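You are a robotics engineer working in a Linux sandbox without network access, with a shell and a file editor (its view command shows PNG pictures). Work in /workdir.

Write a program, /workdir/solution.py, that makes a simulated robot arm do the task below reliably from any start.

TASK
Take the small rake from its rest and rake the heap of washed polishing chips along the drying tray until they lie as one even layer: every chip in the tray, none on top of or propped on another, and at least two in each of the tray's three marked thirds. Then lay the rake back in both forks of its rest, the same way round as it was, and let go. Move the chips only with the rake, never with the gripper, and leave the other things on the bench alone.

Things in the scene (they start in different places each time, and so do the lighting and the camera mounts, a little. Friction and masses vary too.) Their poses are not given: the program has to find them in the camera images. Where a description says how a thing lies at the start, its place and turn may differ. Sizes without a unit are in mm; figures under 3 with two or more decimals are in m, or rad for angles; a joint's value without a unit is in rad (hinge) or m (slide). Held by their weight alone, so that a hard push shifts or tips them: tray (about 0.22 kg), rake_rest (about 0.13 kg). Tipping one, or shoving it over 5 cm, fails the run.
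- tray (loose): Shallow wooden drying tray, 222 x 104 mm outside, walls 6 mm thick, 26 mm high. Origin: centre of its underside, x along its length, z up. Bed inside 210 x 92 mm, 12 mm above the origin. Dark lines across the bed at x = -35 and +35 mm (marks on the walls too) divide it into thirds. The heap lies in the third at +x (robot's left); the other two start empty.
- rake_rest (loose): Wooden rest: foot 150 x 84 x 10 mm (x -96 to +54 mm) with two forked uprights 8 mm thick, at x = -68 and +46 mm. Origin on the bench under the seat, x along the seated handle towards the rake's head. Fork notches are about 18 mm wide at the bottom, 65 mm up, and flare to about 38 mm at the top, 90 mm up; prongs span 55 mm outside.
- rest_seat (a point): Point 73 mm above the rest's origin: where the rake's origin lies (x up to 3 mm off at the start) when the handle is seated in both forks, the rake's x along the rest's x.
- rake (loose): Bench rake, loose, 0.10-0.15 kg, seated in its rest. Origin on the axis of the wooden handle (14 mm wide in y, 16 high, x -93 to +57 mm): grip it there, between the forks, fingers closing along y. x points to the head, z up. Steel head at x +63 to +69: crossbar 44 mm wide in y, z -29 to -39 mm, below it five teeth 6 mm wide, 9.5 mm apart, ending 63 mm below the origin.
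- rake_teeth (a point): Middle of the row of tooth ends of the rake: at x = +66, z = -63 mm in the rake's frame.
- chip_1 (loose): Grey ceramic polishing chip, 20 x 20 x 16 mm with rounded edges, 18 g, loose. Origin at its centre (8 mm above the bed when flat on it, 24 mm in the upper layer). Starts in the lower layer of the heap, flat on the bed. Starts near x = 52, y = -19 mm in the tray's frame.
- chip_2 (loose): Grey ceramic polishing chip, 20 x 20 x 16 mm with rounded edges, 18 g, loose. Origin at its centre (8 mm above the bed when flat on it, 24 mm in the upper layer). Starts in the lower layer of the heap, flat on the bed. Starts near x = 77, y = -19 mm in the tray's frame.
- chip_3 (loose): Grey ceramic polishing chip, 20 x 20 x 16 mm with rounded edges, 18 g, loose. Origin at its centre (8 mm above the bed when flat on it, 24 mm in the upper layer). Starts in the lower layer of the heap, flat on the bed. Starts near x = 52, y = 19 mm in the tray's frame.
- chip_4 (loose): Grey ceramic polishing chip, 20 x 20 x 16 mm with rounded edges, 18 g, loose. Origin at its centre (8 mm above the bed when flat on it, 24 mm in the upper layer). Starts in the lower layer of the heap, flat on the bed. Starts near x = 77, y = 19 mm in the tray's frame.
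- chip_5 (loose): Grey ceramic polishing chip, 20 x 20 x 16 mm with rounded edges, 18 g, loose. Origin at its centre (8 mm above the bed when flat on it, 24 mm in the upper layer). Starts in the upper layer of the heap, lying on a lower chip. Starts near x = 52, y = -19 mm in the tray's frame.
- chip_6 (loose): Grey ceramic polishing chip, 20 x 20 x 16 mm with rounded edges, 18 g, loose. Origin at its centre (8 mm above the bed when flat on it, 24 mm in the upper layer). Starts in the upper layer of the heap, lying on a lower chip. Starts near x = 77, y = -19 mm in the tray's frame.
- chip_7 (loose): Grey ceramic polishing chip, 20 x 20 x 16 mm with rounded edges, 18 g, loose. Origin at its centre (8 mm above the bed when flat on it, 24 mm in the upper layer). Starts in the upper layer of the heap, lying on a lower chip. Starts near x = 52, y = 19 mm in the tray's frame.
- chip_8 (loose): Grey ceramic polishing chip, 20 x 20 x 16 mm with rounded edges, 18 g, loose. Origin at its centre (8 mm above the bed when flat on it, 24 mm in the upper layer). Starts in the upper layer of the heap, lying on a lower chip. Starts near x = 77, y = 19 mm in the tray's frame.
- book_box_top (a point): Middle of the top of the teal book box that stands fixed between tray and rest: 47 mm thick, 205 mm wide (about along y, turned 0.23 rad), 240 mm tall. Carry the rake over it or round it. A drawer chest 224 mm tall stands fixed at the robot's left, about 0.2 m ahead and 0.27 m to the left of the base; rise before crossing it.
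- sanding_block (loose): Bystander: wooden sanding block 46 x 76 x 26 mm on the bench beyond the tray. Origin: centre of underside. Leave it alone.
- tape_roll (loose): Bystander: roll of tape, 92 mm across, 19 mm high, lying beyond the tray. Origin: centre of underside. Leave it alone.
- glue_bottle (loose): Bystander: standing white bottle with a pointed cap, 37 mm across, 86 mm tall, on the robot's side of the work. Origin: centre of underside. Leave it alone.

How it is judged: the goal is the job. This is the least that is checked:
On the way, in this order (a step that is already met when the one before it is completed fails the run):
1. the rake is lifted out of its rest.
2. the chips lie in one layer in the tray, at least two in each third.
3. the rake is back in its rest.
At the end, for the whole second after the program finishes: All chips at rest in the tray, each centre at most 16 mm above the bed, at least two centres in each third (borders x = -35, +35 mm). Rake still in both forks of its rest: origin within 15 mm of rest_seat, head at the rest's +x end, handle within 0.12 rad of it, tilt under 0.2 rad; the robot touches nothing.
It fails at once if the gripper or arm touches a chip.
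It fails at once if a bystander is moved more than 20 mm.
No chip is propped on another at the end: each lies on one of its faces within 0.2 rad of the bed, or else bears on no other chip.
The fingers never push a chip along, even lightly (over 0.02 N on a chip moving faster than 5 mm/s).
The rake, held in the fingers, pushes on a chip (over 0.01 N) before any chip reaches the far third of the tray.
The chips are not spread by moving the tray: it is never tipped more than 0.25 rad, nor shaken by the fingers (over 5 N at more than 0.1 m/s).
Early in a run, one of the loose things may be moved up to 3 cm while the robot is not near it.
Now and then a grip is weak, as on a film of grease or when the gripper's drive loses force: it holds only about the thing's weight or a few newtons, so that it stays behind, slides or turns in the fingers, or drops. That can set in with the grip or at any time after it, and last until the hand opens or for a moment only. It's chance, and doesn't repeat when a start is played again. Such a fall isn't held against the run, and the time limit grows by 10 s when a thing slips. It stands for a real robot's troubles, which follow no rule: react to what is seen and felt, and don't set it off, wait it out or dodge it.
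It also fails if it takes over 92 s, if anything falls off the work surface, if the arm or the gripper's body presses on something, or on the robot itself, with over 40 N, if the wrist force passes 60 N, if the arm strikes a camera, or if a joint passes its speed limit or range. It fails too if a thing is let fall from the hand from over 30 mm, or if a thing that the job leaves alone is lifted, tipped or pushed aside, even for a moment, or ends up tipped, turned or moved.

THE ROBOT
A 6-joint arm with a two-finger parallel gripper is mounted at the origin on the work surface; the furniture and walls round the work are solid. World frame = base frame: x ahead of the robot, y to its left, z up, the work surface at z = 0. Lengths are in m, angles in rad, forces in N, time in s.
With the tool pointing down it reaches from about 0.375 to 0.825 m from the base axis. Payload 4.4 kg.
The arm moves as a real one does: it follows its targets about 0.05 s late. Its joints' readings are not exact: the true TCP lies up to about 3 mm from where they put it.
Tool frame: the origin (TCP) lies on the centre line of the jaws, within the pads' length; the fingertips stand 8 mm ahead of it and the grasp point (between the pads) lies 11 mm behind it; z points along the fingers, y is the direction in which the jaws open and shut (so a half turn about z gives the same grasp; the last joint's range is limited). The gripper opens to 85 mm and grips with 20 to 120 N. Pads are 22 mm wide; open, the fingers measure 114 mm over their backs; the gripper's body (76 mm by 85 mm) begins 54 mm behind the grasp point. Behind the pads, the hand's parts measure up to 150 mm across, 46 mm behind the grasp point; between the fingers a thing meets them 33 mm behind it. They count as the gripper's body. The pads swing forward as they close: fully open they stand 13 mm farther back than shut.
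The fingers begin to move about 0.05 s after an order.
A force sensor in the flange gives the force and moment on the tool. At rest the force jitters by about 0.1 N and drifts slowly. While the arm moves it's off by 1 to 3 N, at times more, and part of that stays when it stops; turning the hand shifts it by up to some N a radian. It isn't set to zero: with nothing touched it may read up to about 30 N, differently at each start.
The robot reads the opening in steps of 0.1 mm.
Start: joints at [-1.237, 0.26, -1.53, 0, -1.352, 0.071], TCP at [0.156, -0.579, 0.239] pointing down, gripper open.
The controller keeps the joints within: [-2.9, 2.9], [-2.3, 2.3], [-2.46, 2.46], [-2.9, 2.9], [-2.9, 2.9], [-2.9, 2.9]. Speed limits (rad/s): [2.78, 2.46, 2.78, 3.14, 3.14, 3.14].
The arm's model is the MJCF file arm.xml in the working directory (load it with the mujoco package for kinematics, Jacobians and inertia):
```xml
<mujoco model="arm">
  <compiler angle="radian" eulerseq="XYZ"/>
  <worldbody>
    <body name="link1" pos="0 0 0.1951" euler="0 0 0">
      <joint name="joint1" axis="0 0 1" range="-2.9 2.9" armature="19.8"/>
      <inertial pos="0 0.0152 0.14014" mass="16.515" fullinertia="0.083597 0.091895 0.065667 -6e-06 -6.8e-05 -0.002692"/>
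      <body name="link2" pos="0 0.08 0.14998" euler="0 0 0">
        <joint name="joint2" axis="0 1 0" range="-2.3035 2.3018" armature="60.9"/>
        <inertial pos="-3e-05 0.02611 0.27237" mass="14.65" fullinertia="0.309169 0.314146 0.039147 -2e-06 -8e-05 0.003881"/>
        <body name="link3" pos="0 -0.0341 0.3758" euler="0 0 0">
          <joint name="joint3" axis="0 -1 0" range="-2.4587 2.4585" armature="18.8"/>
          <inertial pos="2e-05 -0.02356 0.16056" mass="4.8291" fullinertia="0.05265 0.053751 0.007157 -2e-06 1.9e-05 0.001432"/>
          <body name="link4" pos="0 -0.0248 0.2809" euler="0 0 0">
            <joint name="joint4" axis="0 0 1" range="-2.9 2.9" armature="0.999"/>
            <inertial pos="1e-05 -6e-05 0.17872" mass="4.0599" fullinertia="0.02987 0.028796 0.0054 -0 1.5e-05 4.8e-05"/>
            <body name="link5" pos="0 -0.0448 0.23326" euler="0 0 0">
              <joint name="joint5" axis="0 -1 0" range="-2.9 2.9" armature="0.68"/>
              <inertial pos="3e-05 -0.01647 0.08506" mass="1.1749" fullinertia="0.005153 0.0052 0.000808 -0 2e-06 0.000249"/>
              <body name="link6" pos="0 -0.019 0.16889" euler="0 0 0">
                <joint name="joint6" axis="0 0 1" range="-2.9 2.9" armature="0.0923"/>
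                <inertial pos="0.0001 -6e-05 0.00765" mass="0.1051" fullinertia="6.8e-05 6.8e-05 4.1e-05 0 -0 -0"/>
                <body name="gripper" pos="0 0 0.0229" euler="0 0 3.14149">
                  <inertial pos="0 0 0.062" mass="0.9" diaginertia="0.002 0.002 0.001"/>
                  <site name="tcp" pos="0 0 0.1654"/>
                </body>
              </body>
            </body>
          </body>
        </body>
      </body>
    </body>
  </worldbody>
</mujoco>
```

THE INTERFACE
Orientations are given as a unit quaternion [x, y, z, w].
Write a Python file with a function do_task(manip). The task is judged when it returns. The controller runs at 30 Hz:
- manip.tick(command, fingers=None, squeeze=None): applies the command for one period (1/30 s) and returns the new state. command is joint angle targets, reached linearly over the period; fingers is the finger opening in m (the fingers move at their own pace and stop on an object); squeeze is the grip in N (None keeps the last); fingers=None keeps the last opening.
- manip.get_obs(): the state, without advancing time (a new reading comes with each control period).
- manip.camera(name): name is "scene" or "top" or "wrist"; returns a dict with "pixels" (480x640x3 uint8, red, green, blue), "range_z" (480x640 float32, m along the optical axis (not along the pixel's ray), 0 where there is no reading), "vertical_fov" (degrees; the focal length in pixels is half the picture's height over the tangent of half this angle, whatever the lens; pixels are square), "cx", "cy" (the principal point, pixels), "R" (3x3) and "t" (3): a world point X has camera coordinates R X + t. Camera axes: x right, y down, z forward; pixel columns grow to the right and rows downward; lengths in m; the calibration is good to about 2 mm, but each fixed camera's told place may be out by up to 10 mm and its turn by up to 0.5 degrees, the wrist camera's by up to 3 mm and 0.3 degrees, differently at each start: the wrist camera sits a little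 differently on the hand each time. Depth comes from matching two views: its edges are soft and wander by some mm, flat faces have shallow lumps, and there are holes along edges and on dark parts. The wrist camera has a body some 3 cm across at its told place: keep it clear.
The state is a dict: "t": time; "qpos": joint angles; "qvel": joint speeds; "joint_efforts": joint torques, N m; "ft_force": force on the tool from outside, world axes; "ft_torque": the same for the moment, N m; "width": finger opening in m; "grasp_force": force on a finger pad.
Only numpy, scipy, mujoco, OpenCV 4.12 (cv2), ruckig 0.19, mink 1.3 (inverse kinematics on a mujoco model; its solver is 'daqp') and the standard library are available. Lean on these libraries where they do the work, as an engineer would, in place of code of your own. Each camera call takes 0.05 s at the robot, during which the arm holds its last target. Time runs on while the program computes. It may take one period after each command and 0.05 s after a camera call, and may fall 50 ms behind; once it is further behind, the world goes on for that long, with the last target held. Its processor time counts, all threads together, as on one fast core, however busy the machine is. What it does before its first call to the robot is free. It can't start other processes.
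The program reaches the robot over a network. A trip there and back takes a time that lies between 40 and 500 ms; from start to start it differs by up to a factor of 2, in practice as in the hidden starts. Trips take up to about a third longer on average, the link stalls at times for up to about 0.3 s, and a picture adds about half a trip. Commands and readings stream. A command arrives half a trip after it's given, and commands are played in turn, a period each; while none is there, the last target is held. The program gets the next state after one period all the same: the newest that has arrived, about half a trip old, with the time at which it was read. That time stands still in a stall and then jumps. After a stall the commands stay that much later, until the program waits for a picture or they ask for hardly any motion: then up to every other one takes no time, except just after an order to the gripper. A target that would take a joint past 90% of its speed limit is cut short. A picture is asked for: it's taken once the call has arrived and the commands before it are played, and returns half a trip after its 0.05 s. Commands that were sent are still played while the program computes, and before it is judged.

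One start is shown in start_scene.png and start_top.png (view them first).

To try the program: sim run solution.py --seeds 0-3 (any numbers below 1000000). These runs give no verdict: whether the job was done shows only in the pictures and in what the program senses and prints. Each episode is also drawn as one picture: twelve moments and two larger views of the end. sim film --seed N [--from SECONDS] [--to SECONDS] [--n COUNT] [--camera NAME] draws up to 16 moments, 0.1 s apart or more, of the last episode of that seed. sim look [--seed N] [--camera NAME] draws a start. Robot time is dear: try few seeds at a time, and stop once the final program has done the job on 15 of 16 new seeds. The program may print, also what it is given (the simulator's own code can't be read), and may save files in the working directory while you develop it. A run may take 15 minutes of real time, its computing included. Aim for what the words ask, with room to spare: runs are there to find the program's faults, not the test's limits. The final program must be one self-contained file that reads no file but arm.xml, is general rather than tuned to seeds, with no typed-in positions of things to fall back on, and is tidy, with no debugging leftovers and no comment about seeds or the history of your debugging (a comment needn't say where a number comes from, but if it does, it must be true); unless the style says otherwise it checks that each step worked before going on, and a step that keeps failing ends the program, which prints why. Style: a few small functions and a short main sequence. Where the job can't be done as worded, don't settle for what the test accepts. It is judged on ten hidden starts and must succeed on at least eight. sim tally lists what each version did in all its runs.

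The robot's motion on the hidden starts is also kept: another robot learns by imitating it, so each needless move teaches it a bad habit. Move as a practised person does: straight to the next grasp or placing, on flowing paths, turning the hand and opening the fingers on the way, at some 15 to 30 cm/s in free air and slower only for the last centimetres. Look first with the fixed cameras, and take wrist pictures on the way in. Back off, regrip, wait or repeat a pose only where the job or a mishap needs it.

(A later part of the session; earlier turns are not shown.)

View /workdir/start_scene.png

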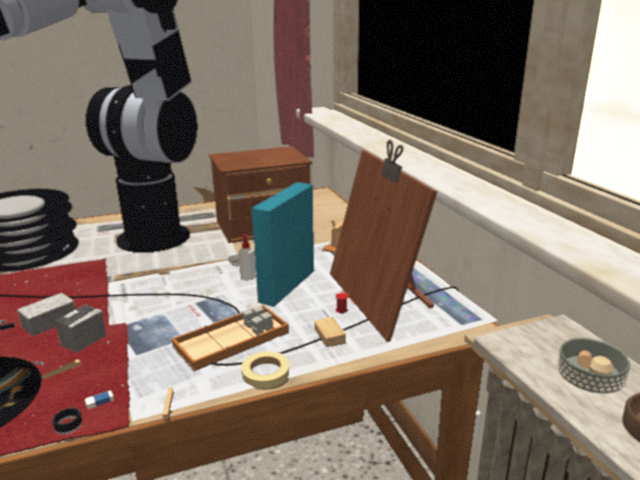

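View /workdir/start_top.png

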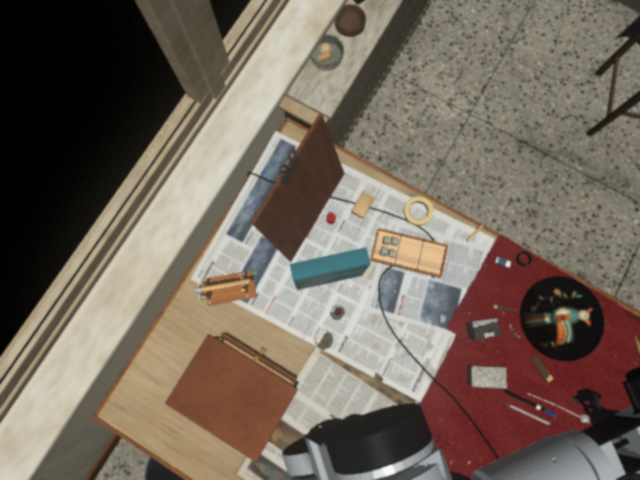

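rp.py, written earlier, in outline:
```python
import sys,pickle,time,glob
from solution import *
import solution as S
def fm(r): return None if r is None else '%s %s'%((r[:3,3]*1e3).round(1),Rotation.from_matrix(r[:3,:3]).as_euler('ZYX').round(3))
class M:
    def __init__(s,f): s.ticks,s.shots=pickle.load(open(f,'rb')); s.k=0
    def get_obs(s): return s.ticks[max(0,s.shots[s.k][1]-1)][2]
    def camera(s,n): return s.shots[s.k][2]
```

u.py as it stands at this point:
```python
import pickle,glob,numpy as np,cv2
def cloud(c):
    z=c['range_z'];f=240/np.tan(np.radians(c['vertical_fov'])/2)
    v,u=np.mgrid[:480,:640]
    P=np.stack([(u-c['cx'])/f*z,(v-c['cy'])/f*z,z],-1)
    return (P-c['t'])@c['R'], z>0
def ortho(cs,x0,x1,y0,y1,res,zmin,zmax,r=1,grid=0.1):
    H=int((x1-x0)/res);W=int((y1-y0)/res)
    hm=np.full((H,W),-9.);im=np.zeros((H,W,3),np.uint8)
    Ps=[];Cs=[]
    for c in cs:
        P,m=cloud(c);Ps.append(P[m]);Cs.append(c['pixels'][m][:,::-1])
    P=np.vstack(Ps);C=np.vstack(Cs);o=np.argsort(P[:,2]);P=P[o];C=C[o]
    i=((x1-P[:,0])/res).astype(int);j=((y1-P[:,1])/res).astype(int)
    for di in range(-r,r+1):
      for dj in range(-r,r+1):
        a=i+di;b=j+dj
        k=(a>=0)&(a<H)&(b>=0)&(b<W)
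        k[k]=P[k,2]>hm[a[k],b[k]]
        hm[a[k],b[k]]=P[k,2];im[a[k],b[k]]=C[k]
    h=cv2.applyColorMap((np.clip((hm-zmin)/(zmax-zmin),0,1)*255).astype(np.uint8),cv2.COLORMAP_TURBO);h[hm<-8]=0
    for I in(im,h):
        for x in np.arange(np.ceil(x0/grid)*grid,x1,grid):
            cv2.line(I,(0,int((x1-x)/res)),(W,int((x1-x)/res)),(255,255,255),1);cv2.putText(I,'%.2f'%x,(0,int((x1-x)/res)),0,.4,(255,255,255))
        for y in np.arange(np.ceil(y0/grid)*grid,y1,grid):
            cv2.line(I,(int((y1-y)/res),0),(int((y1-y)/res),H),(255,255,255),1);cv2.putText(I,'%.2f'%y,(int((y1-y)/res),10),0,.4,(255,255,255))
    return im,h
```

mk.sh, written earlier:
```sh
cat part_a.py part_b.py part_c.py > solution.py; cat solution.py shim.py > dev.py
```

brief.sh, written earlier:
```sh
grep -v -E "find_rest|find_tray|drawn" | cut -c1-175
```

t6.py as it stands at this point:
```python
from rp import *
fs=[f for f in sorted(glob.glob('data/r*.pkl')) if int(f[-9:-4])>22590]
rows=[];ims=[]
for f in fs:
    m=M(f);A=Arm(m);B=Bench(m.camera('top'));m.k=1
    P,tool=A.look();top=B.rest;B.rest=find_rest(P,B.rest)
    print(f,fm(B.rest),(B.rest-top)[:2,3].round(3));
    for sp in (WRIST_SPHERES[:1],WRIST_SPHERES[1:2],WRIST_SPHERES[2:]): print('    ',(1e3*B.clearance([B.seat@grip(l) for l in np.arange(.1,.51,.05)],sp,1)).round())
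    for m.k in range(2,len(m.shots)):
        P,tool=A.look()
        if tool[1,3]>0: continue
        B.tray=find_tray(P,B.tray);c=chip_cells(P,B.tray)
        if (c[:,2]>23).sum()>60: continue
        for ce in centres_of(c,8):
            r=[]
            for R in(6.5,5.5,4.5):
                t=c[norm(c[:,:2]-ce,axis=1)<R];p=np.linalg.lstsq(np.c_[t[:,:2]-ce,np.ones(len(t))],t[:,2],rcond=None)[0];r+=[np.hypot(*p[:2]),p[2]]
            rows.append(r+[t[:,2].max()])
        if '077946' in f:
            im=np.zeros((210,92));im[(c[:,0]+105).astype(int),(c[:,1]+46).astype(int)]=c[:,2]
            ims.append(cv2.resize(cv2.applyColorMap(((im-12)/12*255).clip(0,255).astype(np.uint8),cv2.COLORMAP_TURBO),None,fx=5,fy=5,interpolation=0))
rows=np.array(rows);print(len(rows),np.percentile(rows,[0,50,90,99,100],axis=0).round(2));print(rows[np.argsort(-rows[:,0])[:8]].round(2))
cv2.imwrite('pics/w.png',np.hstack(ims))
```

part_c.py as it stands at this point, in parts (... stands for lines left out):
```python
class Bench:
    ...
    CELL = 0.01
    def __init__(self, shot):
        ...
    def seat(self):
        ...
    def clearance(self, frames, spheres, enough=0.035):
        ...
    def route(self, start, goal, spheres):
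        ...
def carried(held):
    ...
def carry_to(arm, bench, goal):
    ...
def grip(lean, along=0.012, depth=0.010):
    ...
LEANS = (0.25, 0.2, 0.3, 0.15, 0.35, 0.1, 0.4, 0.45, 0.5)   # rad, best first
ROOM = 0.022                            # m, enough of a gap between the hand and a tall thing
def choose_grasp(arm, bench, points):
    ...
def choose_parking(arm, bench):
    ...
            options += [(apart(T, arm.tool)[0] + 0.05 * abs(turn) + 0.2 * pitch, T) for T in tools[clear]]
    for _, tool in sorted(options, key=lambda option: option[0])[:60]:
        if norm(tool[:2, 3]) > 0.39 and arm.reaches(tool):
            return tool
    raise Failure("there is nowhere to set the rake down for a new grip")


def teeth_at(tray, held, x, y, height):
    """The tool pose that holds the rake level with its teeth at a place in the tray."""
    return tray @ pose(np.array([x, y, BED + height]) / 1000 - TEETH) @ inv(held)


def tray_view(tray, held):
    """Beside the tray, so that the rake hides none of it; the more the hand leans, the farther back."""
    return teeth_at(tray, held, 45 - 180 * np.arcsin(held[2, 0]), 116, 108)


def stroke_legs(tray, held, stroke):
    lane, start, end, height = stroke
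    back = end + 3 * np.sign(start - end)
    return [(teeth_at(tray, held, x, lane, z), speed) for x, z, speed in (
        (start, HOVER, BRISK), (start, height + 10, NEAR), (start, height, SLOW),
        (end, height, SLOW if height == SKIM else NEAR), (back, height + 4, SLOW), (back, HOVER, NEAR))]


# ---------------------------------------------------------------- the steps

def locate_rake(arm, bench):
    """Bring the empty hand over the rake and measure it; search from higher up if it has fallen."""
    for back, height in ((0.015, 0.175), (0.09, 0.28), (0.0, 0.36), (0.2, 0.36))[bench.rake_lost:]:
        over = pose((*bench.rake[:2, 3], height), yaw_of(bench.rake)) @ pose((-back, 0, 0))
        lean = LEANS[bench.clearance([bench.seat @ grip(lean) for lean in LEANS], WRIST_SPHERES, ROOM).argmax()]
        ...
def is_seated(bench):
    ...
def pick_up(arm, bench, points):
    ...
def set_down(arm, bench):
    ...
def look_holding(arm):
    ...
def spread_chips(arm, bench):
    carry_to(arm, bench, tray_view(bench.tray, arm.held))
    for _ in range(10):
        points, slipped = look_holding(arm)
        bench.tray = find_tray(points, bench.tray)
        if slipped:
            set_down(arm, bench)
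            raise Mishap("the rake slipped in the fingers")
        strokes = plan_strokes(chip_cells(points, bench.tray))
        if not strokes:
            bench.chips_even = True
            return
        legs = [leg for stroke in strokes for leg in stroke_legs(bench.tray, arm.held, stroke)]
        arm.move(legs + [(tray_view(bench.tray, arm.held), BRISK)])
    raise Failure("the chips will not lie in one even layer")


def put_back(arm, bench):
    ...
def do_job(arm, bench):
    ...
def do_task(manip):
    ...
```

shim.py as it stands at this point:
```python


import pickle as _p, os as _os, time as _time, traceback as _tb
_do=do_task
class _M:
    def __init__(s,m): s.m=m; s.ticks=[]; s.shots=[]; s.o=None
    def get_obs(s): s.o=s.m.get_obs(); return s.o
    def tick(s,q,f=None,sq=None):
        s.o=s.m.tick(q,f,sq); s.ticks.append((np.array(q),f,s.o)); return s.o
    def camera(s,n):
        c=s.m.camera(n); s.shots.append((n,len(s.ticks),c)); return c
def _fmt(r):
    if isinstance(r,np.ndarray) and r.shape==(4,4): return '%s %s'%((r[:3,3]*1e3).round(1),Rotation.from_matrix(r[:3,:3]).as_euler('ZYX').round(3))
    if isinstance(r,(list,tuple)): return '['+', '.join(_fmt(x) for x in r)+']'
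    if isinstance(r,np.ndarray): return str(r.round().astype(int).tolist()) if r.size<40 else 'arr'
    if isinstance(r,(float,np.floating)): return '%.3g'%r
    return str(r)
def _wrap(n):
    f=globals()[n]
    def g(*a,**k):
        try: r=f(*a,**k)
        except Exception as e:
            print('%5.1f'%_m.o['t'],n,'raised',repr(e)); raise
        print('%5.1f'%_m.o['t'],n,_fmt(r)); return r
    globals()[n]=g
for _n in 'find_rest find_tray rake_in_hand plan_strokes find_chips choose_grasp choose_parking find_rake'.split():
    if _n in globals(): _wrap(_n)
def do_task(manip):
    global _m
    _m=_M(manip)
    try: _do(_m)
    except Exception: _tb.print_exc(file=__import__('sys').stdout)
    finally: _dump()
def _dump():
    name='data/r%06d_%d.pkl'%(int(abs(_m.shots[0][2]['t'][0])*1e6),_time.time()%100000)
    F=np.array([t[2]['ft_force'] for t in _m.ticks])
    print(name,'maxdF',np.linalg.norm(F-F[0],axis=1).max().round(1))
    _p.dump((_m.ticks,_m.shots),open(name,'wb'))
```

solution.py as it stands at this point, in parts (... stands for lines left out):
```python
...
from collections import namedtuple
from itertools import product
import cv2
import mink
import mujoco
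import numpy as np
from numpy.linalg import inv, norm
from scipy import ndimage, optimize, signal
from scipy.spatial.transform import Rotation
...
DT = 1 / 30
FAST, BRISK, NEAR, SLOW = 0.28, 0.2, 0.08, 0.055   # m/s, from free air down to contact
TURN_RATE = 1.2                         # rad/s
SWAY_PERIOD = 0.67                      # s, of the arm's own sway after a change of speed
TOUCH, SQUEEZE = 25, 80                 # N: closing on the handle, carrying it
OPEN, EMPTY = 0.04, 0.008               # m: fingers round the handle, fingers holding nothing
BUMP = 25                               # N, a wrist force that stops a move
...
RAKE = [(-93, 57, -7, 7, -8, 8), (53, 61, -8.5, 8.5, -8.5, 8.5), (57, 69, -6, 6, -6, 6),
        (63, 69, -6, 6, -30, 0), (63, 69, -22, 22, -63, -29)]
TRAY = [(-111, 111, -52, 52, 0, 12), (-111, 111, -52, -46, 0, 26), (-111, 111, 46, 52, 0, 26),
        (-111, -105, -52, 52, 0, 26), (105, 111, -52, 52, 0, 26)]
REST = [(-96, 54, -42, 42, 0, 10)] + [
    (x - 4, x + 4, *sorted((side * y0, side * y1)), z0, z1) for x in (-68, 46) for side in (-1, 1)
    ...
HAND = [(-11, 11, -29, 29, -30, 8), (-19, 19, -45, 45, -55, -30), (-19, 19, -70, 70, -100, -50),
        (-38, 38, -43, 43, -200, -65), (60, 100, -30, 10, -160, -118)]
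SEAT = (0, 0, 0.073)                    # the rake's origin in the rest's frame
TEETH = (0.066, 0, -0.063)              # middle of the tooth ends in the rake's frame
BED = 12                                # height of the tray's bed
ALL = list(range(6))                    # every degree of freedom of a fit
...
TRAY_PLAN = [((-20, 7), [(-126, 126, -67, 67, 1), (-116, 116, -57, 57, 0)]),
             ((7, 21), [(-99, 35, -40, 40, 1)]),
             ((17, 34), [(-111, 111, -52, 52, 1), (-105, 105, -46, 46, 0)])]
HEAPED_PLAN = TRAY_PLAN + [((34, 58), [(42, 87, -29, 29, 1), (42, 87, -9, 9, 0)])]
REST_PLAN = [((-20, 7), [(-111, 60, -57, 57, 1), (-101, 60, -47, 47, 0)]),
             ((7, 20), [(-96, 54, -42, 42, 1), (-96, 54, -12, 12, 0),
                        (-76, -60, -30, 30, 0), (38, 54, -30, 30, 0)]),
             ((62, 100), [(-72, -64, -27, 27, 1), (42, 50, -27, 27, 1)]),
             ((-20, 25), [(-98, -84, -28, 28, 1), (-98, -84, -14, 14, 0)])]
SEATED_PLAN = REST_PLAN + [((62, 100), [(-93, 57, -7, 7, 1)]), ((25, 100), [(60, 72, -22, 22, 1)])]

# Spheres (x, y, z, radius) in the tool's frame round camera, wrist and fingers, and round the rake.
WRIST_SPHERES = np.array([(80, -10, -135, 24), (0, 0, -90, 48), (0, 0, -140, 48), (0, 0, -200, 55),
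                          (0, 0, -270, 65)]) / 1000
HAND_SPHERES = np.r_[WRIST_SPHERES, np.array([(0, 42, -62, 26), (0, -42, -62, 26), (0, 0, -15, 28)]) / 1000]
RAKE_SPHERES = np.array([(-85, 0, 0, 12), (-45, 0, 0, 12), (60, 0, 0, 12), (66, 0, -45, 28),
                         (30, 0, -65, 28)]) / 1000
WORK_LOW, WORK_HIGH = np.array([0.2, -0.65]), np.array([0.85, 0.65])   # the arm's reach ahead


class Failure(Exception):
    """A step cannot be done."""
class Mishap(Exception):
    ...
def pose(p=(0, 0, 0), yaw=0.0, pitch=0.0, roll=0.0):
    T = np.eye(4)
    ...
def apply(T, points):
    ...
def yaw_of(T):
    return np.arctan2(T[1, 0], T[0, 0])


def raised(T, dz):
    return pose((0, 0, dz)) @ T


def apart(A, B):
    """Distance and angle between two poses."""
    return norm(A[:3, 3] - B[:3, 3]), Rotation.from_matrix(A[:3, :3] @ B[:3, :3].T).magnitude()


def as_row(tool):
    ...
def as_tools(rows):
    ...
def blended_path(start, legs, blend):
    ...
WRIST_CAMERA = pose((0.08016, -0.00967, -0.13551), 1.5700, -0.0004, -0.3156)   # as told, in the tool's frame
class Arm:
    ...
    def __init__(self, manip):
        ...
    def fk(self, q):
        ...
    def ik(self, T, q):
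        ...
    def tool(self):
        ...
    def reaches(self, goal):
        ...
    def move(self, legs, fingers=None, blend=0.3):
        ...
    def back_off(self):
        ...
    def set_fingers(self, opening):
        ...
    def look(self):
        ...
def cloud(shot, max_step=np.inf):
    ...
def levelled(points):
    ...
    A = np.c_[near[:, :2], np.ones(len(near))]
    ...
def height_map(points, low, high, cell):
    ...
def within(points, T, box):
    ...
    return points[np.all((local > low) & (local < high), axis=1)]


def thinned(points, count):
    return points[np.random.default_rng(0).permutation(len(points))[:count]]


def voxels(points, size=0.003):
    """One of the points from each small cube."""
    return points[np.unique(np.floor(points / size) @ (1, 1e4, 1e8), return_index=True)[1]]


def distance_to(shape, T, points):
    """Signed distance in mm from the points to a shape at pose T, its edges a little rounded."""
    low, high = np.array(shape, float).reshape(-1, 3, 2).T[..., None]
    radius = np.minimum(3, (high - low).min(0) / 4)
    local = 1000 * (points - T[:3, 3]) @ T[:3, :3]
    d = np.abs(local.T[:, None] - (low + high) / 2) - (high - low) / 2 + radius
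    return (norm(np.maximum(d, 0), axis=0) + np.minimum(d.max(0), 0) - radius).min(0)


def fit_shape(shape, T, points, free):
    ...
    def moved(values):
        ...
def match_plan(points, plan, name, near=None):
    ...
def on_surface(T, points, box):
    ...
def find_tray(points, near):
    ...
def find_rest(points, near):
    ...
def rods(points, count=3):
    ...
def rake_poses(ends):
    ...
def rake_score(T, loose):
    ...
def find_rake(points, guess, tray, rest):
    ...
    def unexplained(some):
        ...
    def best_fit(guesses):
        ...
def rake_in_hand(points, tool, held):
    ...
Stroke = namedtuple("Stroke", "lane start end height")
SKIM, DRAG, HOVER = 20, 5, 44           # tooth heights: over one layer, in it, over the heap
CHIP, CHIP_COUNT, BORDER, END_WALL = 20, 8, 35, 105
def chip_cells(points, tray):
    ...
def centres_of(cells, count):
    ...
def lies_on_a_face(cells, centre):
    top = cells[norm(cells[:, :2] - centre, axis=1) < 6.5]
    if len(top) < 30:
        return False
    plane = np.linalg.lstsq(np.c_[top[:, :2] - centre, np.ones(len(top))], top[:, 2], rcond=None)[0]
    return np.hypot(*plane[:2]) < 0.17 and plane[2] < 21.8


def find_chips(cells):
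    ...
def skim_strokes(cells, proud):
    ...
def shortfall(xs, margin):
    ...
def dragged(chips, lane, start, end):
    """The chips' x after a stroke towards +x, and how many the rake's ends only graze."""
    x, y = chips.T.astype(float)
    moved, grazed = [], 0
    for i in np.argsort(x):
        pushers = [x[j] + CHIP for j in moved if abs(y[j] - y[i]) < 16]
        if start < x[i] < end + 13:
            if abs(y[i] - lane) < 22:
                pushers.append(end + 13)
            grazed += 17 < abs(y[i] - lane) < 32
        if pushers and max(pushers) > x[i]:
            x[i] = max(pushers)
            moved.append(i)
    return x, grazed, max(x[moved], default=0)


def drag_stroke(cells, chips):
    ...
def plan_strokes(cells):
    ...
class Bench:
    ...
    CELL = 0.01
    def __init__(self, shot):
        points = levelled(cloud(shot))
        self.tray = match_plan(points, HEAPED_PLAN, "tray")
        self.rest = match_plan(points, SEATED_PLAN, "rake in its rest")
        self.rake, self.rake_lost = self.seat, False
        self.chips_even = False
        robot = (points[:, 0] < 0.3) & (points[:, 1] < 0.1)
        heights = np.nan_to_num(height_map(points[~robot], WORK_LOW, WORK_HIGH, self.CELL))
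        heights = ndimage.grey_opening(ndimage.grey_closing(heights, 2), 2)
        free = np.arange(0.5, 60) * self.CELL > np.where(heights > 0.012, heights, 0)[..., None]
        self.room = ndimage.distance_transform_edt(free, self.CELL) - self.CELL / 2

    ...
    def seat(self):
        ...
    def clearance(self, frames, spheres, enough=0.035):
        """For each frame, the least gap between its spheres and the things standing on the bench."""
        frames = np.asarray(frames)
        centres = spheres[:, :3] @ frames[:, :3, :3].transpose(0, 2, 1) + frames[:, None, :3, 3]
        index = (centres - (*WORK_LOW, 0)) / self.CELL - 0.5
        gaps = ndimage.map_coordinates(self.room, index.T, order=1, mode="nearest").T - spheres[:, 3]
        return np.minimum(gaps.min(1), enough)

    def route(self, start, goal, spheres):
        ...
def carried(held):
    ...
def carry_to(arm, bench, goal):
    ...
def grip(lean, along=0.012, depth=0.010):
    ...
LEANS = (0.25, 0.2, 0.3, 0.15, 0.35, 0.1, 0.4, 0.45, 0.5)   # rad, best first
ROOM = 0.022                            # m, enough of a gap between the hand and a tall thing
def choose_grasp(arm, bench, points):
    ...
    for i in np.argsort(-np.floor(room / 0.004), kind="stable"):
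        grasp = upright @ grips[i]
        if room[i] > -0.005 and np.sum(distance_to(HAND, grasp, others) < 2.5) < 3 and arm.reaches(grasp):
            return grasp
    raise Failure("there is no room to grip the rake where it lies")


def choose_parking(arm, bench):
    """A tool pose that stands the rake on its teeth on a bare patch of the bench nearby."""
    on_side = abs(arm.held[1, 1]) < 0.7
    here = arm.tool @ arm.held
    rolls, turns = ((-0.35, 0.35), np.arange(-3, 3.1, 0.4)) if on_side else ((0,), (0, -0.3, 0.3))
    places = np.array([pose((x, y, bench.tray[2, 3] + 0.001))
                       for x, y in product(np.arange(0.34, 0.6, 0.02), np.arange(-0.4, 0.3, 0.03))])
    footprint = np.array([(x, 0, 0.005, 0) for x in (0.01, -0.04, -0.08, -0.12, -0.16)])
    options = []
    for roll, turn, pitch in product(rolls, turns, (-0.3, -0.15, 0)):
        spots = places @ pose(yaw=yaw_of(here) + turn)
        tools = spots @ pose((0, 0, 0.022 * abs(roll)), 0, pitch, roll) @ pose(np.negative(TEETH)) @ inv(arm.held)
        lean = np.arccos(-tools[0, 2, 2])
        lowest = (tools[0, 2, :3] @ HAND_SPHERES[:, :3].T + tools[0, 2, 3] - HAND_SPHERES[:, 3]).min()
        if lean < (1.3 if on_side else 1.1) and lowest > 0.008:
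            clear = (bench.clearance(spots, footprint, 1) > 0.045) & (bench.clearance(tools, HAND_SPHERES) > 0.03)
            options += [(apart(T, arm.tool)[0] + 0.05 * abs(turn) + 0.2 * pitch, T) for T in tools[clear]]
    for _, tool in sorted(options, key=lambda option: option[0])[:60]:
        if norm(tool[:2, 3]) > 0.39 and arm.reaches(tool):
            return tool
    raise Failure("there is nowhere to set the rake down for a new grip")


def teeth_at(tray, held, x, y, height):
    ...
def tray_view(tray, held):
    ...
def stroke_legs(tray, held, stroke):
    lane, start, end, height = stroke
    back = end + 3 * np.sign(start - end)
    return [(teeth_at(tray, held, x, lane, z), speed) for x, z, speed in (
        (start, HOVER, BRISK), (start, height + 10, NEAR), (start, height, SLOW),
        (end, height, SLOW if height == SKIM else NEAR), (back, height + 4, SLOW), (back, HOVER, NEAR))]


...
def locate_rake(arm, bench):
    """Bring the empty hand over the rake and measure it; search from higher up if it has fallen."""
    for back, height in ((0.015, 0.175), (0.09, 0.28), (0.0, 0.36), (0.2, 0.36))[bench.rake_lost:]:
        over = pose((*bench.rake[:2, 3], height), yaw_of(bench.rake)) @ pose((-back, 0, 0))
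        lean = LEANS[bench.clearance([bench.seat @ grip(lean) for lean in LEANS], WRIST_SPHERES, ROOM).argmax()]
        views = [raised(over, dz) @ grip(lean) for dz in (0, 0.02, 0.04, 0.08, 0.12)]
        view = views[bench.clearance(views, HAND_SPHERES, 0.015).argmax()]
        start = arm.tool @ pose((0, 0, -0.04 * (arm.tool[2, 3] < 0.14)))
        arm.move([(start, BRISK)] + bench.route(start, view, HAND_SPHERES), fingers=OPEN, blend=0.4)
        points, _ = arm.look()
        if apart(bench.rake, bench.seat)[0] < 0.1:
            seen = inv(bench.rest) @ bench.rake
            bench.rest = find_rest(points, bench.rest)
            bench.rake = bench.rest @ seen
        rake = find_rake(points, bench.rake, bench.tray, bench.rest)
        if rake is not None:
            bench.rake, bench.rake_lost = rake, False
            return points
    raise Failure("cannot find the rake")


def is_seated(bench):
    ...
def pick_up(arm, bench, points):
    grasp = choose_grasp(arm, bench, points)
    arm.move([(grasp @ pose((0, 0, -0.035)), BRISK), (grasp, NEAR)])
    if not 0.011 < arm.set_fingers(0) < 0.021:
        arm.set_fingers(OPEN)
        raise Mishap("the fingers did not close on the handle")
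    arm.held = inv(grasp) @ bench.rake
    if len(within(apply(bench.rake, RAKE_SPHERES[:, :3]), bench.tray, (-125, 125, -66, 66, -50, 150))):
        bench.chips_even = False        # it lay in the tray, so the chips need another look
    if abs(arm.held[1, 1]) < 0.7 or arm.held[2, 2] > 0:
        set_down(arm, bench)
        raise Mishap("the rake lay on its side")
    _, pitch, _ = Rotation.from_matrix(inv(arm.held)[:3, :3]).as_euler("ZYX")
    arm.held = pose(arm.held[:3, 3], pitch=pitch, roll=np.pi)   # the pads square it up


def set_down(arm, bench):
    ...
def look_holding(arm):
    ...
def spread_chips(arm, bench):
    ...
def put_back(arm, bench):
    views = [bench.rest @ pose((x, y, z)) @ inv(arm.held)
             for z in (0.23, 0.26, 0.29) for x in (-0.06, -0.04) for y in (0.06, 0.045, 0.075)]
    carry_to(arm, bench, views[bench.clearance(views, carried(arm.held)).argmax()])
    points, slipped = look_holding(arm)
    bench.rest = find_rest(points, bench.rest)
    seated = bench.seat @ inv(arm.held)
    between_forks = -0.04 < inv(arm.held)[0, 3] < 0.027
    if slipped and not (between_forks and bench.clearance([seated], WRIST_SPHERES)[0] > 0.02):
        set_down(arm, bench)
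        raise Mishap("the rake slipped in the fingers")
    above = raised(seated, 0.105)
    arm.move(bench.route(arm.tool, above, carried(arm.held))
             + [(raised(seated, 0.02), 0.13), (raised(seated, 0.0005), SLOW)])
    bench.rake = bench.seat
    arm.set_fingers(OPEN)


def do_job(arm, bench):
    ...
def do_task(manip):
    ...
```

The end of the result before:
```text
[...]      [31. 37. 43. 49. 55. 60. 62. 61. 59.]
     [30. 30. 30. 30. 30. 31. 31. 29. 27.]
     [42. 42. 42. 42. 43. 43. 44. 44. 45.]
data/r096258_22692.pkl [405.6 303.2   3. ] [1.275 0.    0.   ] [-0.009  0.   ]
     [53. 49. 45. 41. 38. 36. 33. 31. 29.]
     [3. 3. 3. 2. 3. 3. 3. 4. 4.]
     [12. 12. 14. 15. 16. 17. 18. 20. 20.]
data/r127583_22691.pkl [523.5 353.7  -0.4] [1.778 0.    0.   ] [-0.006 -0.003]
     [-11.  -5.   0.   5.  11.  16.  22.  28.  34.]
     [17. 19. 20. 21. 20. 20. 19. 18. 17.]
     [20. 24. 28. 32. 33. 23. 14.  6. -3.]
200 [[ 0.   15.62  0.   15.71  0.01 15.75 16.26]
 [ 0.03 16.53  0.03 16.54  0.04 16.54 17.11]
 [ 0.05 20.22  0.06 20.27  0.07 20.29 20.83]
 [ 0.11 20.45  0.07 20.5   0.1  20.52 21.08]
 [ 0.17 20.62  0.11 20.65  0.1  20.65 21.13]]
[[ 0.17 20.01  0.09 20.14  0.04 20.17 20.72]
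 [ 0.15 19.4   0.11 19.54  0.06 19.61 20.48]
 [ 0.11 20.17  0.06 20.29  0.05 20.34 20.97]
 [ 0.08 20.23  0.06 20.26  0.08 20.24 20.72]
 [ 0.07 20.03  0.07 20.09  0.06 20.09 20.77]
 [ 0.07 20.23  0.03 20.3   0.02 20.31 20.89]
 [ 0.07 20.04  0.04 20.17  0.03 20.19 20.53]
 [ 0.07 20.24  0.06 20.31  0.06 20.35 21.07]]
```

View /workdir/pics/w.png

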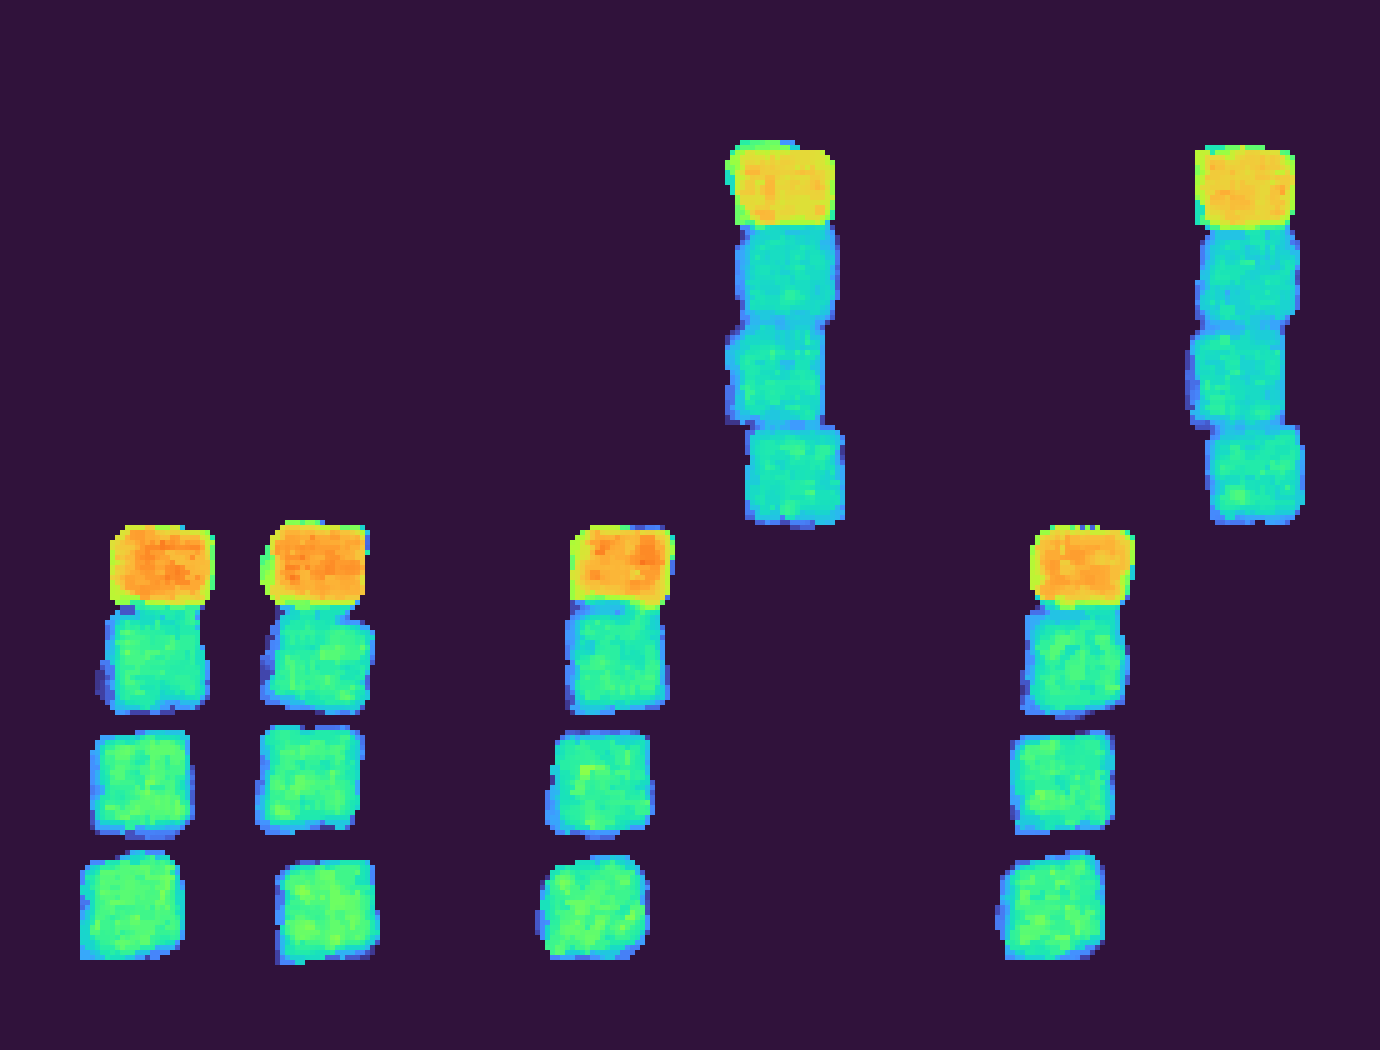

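```bash
cd /workdir; cat > t7.py <<'E'
from rp import *
import u
ims=[]
for f in('data/r096258_22692.pkl','data/r127583_22691.pkl'):
    m=M(f);A=Arm(m);B=Bench(m.camera('top'));m.k=1
    P,tool=A.look();B.rest=find_rest(P,B.rest)
    a,b=u.ortho([m.shots[0][2]],.2,.68,.1,.58,.001,0,.3);c,d=u.ortho([m.shots[1][2],m.shots[-2][2]],.2,.68,.1,.58,.001,0,.3)
    ims.append(np.hstack([m.shots[1][2]['pixels'][:,:,::-1],b,d]))
    for l in (.25,.35,-.3): print(l,np.sort(distance_to(HAND,B.seat@grip(l),P[P[:,2]>.1][P[P[:,2]>.1][:,0]<.38]))[[0,20]] if (P[P[:,2]>.1][:,0]<.38).any() else None)
cv2.imwrite('pics/w.png',np.vstack(ims))
E
python t7.py
```

View /workdir/pics/w.png

```text
0.25 [-12.62523389 -12.27481526]
0.35 [-12.62523389 -12.25325531]
-0.3 [4.18159434 4.70149405]
0.25 None
0.35 None
-0.3 None
```

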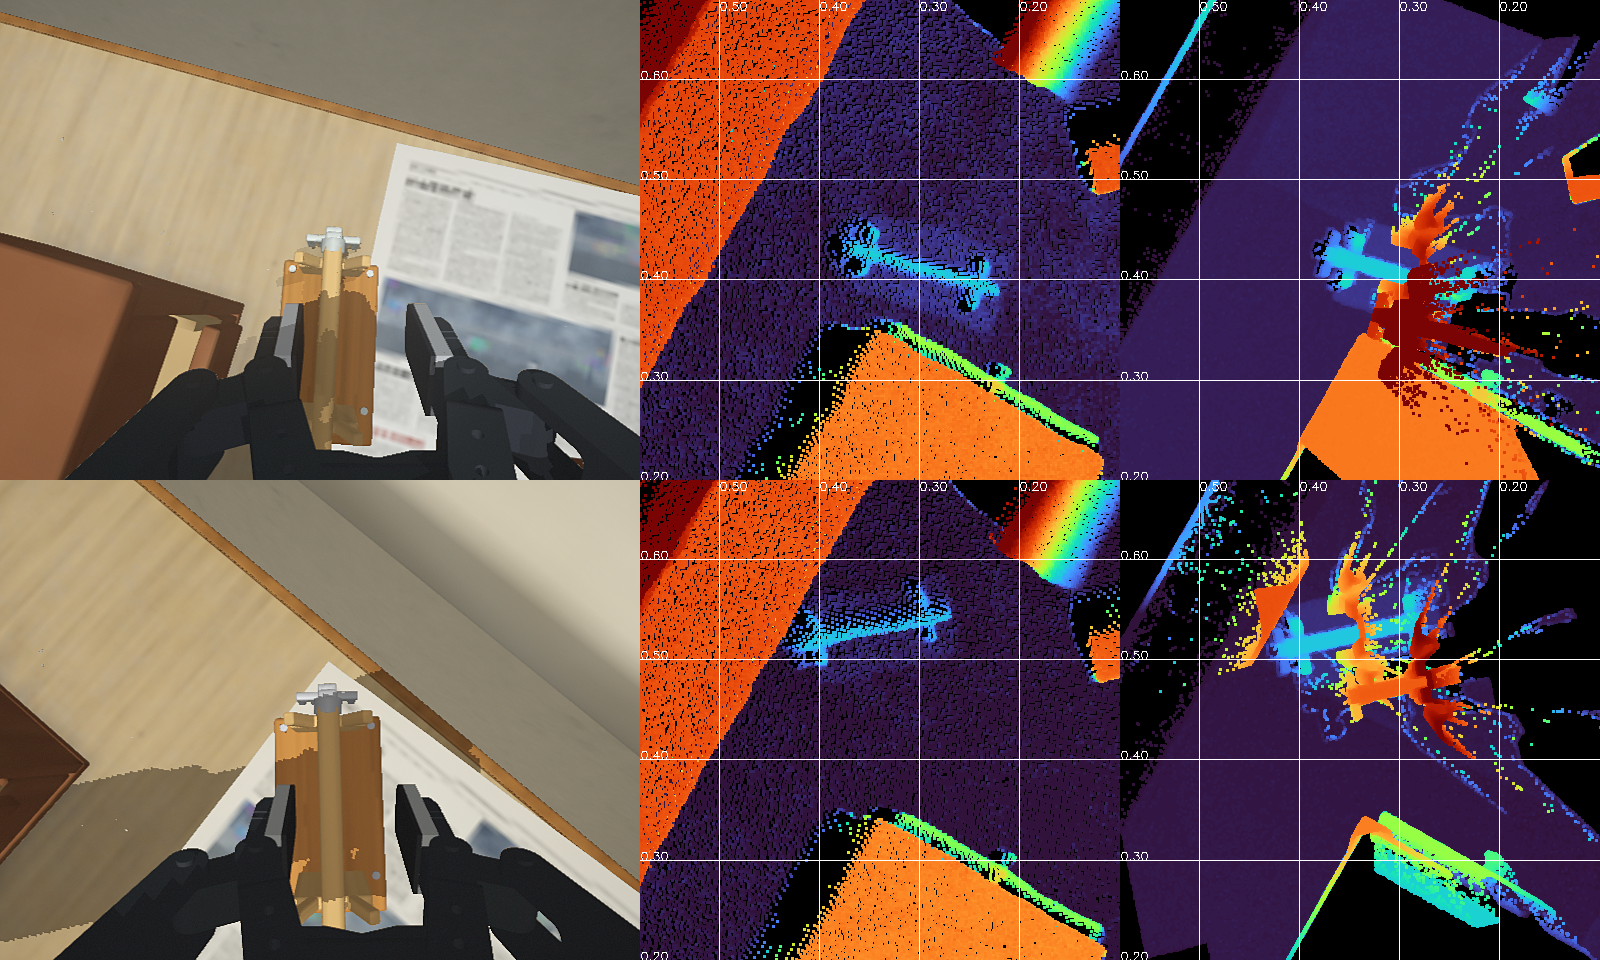

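```bash
cd /workdir; python - <<'E'
s=open('part_a.py').read()
old=s[s.index("HAND = ["):s.index("SEAT =")]
s=s.replace(old,"""HAND = [(-11, 11, -29, 29, -25, 8), (-19, 19, -52, 52, -60, -25), (-15, 15, -60, 60, -100, -48),
        (-15, 15, -67, 67, -100, -72), (-38, 38, -43, 43, -200, -65), (60, 100, -30, 10, -160, -118)]
""")
old=s[s.index("# Spheres (x"):s.index("RAKE_SPHERES =")]
s=s.replace(old,"""# Spheres (x, y, z, radius) round the camera, wrist and knuckles in the tool's frame, and round the rake.
HAND_SPHERES = np.array([(80, -10, -135, 24), (0, 0, -105, 44), (0, 0, -145, 44), (0, 0, -200, 52),
                         (0, 0, -270, 62), (0, 50, -88, 17), (0, -50, -88, 17),
                         (0, 36, -45, 17), (0, -36, -45, 17)]) / 1000
""")
s=s.replace('''def apart(''','''def withdrawn(tool, distance):
    """The tool moved as nearly straight up as sliding out of the jaws allows."""
    up = (0, 0, 1) - tool[2, 1] * tool[:3, 1]
    return pose(distance * up / norm(up)) @ tool


def apart(''')
old=s[s.index("def voxels"):s.index("def distance_to")]
s=s.replace(old,'''def voxels(points, least=1):
    """One point from each 3 mm cube that holds at least so many."""
    _, first, count = np.unique(np.floor(points / 0.003) @ (1, 1e4, 1e8), return_index=True, return_counts=True)
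    return points[first[count >= least]]


''')
open('part_a.py','w').write(s)

s=open('part_b.py').read()
s=s.replace("axis=1) < 6.5]","axis=1) < 5]").replace("x[j] + CHIP for","x[j] + CHIP - 1 for").replace("end + 13","end + 11")
open('part_b.py','w').write(s)

s=open('part_c.py').read()
s=s.replace("""        heights = np.nan_to_num(height_map(points[~robot], WORK""","""        rest = distance_to([(-105, 80, -50, 50, 0, 105)], self.rest, points) < 10
        heights = np.nan_to_num(height_map(points[~robot & ~rest], WORK""")
s=s.replace("gap between its spheres and the things standing on the bench.","gap between its spheres and the things on the bench, the rest apart.")
old=s[s.index("def grip("):s.index("def choose_parking")]
s=s.replace(old,'''def grip(lean=0.25, along=0.012, depth=0.010, roll=0.0):
    """The tool's pose in the rake's frame: camera over the head, hand leaning towards the tail."""
    return pose(roll=roll) @ pose((along, 0, 0), pitch=-lean, roll=np.pi) @ pose((0, 0, depth))


ROLLS = (0, 0.13, -0.13)                # rad, as far as the forks let the handle turn
GRIP_CHOICES = np.array(list(product(np.arange(-0.3, 0.56, 0.05), (0.022, 0.012, 0, -0.015, -0.03),
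                                     (0.010, 0.003, -0.002), ROLLS)))
GRIPS = np.array([grip(*choice) for choice in GRIP_CHOICES])
GRIP_COSTS = np.abs(GRIP_CHOICES - (0.25, 0.012, 0.010, 0)) @ (0.03, 0.3, 1.5, 0.08)


def choose_grasp(arm, bench, points):
    """The plainest grasp of the handle that touches nothing else, here, at the tray or at the rest."""
    roll = np.arctan2(bench.rake[2, 1], bench.rake[2, 2])
    quarter = np.pi / 2 * np.round(roll / (np.pi / 2))
    tilt = np.clip(roll - quarter, -0.4, 0.4) * (abs(roll - quarter) > 0.15)
    upright = bench.rake @ pose(roll=tilt - roll)
    places = [upright]
    if quarter == 0:
        places += [bench.seat] + [teeth_at(bench.tray, np.eye(4), END_WALL, y, DRAG) for y in (-20, 20)]
    room = np.array([bench.clearance(place @ GRIPS, HAND_SPHERES, 0.02) for place in places])
    cost = GRIP_COSTS + 100 * np.sum((0.02 - room) ** 2, axis=0)
    others = voxels(within(points, upright, (-200, 160, -90, 90, -90, 220)), least=5)
    others = others[distance_to(RAKE, bench.rake, others) > 5]
    tall = others[others[:, 2] > 0.11]
    others = np.vstack([others] + [tall - (0, 0, dz) for dz in (0.02, 0.04, 0.06, 0.08)])
    for i in np.argsort(cost):
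        grasp = upright @ GRIPS[i]
        if room[0, i] > -0.008 and np.sum(distance_to(HAND, grasp, others) < 2.5) < 3 and arm.reaches(grasp):
            return grasp
    raise Failure("there is no room to grip the rake where it lies")


''')
s=s.replace("""                       for x, y in product(np.arange(0.34, 0.6, 0.02), np.arange(-0.4, 0.3, 0.03))])
""","""                       for x, y in product(np.arange(0.34, 0.6, 0.02), np.arange(-0.4, 0.3, 0.03))
                       if norm(bench.rest[:2, 3] - (x, y)) > 0.3])
""")
old=s[s.index("        lean = LEANS["):s.index("        arm.move([(start, BRISK)]")]
s=s.replace(old,"""        views = [raised(over, dz) @ grip() for dz in (0, 0.02, 0.04, 0.08, 0.12)]
        view = views[bench.clearance(views, HAND_SPHERES, 0.02).argmax()]
        start = withdrawn(arm.tool, 0.05 * (arm.tool[2, 3] < 0.14))
""")
s=s.replace("(grasp @ pose((0, 0, -0.035)), BRISK)","(withdrawn(grasp, 0.05), BRISK)")
s=s.replace("(grasp, NEAR)])","(withdrawn(grasp, 0.02), 1.5 * NEAR), (grasp, NEAR)])")
s=s.replace("""    seated = bench.seat @ inv(arm.held)
""","""    seats = [bench.seat @ pose(roll=roll) @ inv(arm.held) for roll in ROLLS]
    room = bench.clearance(seats, HAND_SPHERES, 0.012)
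    seated = seats[np.argmax(room - 0.03 * np.abs(ROLLS))]
""")
s=s.replace("bench.clearance([seated], WRIST_SPHERES)[0] > 0.02","room.max() > 0.01")
s=s.replace("(back, height + 4, SLOW)","(back, height + 4, SLOW / 2)")
open('part_c.py','w').write(s)
E
sh mk.sh; grep -n "WRIST_SPH\|LEANS\|ROOM" solution.py; cat > t8.py <<'E'
from rp import *
for f in [f for f in sorted(glob.glob('data/r*.pkl')) if int(f[-9:-4])>22590]:
    m=M(f);A=Arm(m);B=Bench(m.camera('top'));m.k=1;A.q=m.ticks[m.shots[1][1]-1][0]
    P,tool=A.look();B.rest=find_rest(P,B.rest);B.rake=find_rake(P,B.seat,B.tray,B.rest)
    g=T(choose_grasp,A,B,P);i=np.argmin([apart(g,B.rake@G)[0]+.1*apart(g,B.rake@G)[1] for G in GRIPS])
    held=inv(g)@B.rake
    print(f[5:12],B.rest[:2,3].round(3),GRIP_CHOICES[i].round(3),B.clearance([g,B.seat@grip(),teeth_at(B.tray,held,105,20,5),teeth_at(B.tray,held,105,-20,5)],HAND_SPHERES,1).round(3))
E
python t8.py
```

```text
   [choose_grasp 99 ms] r046961 [0.378 0.206] [0.25  0.012 0.01  0.   ] [0.019 0.018 0.033 0.054]
   [choose_grasp 74 ms] r052426 [0.456 0.317] [0.3   0.012 0.01  0.   ] [0.056 0.054 0.034 0.023]
   [choose_grasp 64 ms] r053999 [0.495 0.274] [0.25  0.012 0.01  0.   ] [0.048 0.049 0.035 0.05 ]
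   [choose_grasp 82 ms] r054456 [0.433 0.331] [0.25  0.012 0.01  0.   ] [0.028 0.028 0.027 0.029]
   [choose_grasp 63 ms] r061422 [0.484 0.3  ] [0.25  0.012 0.01  0.   ] [0.055 0.056 0.061 0.058]
   [choose_grasp 70 ms] r063144 [0.509 0.316] [0.3   0.012 0.01  0.   ] [0.023 0.016 0.047 0.029]
   [choose_grasp 73 ms] r077946 [0.456 0.39 ] [0.35  0.012 0.01  0.   ] [0.021 0.007 0.04  0.054]
   [choose_grasp 69 ms] r078497 [0.449 0.315] [0.25  0.012 0.01  0.   ] [0.039 0.038 0.049 0.052]
   [choose_grasp 58 ms] r090682 [0.419 0.355] [0.25  0.012 0.01  0.   ] [0.018 0.017 0.021 0.046]
   [choose_grasp 83 ms] r096258 [0.406 0.303] [ 0.25  -0.03   0.003  0.13 ] [ 0.006 -0.007  0.074  0.078]
   [choose_grasp 82 ms] r127583 [0.523 0.354] [0.3  0.   0.01 0.  ] [0.021 0.005 0.044 0.049]
```

```bash
cd /workdir; python - <<'E'
s=open('part_c.py').read()
old=s[s.index("def teeth_at"):s.index("def tray_view")]
s=s.replace(old,'''def teeth_at(tray, held, x, y, height, pitch=0.0):
    """The tool pose that puts the rake's teeth at a place in the tray."""
    return tray @ pose(np.array([x, y, BED + height]) / 1000, pitch=pitch) @ pose(np.negative(TEETH)) @ inv(held)


''')
old=s[s.index("def stroke_legs"):s.index("# ---------------------------------------------------------------- the steps")]
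s=s.replace(old,'''def stroke_legs(bench, held, stroke):
    """Down, along and up again; with the handle lowered a little if the camera would be short of room."""
    lane, start, end, height = stroke
    pitches = (0, -0.08, -0.16)
    nearest = [teeth_at(bench.tray, held, max(start, end), lane, height, pitch) for pitch in pitches]
    pitch = pitches[bench.clearance(nearest, HAND_SPHERES[:1], 0.015).argmax()]
    back = end + 3 * np.sign(start - end)
    return [(teeth_at(bench.tray, held, x, lane, z, pitch), speed) for x, z, speed in (
        (start, HOVER, BRISK), (start, height + 10, NEAR), (start, height, SLOW),
        (end, height, SLOW if height == SKIM else NEAR), (back, height + 4, SLOW / 2), (back, HOVER, NEAR))]


''')
s=s.replace("stroke_legs(bench.tray, arm.held","stroke_legs(bench, arm.held")
open('part_c.py','w').write(s)
s=open('shim.py').read()
s=s.replace("""        s.o=s.m.tick""","""        if FAULT:
            if s.o['grasp_force']>10 and not hasattr(s,'k0'): s.k0=len(s.ticks)
            k=len(s.ticks)-getattr(s,'k0',1e9)-FAULT[0]
            if 0<=k<FAULT[2]: f=FAULT[1]
            if k==FAULT[2]: f=0; print('%5.1f'%s.o['t'],'FAULT done')
        s.o=s.m.tick""").replace("_do=do_task","_do=do_task\nFAULT=None")
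open('shim.py','w').write(s)
E
sh mk.sh
flt(){ sed "s/^FAULT=None/FAULT=$2/" dev.py > f$1.py; sim run f$1.py --seeds $1 | sh brief.sh; }
flt 21 "(10,0.03,9)"; flt 22 "(185,0.03,9)"; flt 23 "(105,0.0146,3)"; flt 24 "(108,0.03,9)"
```

```text
seed 21: ran (11.4 s, 1.62 s of it while the program computed)
  peaks (forces smoothed over 0.04 s; joint_speed as a share of its limit): {'wrist_N': 8.15, 'joint_speed': 0.28}
  printed:
      4.5 find_rake [469.6 296.9  74.8] [ 1.351 -0.002 -0.01 ]
      4.5 choose_grasp [472.7 311.   65.1] [ 1.351 -0.252  3.142]
      7.3 FAULT done
    Trying again: the rake has left the fingers
      8.8 find_rake [229.9 200.6  80. ] [-2.084  0.006  3.044]
      8.8 choose_grasp raised Failure('there is no room to grip the rake where it lies')
    Stopped: there is no room to grip the rake where it lies
    data/r063323_22918.pkl maxdF 9.7
1 run
seed 22: ran (19.57 s, 3.31 s of it while the program computed)
  peaks (forces smoothed over 0.04 s; joint_speed as a share of its limit): {'wrist_N': 8.65, 'joint_speed': 0.29}
  printed:
      4.4 find_rake [451.5 315.6  73. ] [ 1.776 -0.006  0.003]
      4.4 choose_grasp [448.4 330.3  63.6] [ 1.776 -0.306  3.142]
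     10.5 rake_in_hand [-11.3   0.3 -12.9] [ 0.    -0.303  3.142]
     10.5 find_chips [None, [[76, -16], [76, 16], [53, -17], [52, 17]]]
     10.5 plan_strokes [[-20, 96.6, -9.12, 20], [20, 97.4, -10.5, 20]]
     13.5 FAULT done
    Trying again: the rake has left the fingers
     15.3 find_rake [ 440.2 -382.3    2.6] [-0.549  0.002 -1.59 ]
     15.3 choose_grasp raised Failure('there is no room to grip the rake where it lies')
    Stopped: there is no room to grip the rake where it lies
    data/r054761_22948.pkl maxdF 10.6
1 run
seed 23: ran (18.57 s, 5.17 s of it while the program computed)
  peaks (forces smoothed over 0.04 s; joint_speed as a share of its limit): {'wrist_N': 7.02, 'joint_speed': 0.29}
  printed:
      4.5 find_rake [476.7 323.9  76.3] [1.399 0.003 0.006]
      4.5 choose_grasp [479.1 338.1  66.5] [ 1.399 -0.247  3.142]
     10.2 FAULT done
     10.5 rake_in_hand [-58.1   0.1 -26.9] [0.000e+00 3.000e-03 3.142e+00]
     10.5 choose_parking [ 475.7 -177.7   36.9] [ 1.338 -0.297 -3.142]
    Trying again: the rake has left the fingers
     12.7 find_rake [ 411.1 -303.7   17.4] [ 1.976  0.09  -1.996]
     12.7 choose_grasp raised Failure('there is no room to grip the rake where it lies')
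    Stopped: there is no room to grip the rake where it lies
    data/r092318_22985.pkl maxdF 15.0
1 run
seed 24: ran (15.53 s, 2.36 s of it while the program computed)
  peaks (forces smoothed over 0.04 s; joint_speed as a share of its limit): {'wrist_N': 8.89, 'joint_speed': 0.3}
  printed:
      4.2 find_rake [413.6 248.9  74.3] [ 1.332 -0.004  0.046]
      4.2 choose_grasp [417.  263.   64.7] [ 1.332 -0.254  3.142]
      9.6 rake_in_hand [-12.2  -2.8 -12.3] [ 0.    -0.254  3.142]
      9.6 find_chips [None, [[52, -19], [51, 17], [76, -15], [76, 18]]]
      9.6 plan_strokes [[-20, 97, -9.89, 20], [20, 96.9, -10.6, 20]]
     10.6 FAULT done
    Trying again: the rake has left the fingers
     12.3 find_rake [ 420.2 -368.8    4.8] [-0.606  0.002 -1.6  ]
     12.3 choose_grasp raised Failure('there is no room to grip the rake where it lies')
    Stopped: there is no room to grip the rake where it lies
    data/r092828_23015.pkl maxdF 10.4
1 run
```

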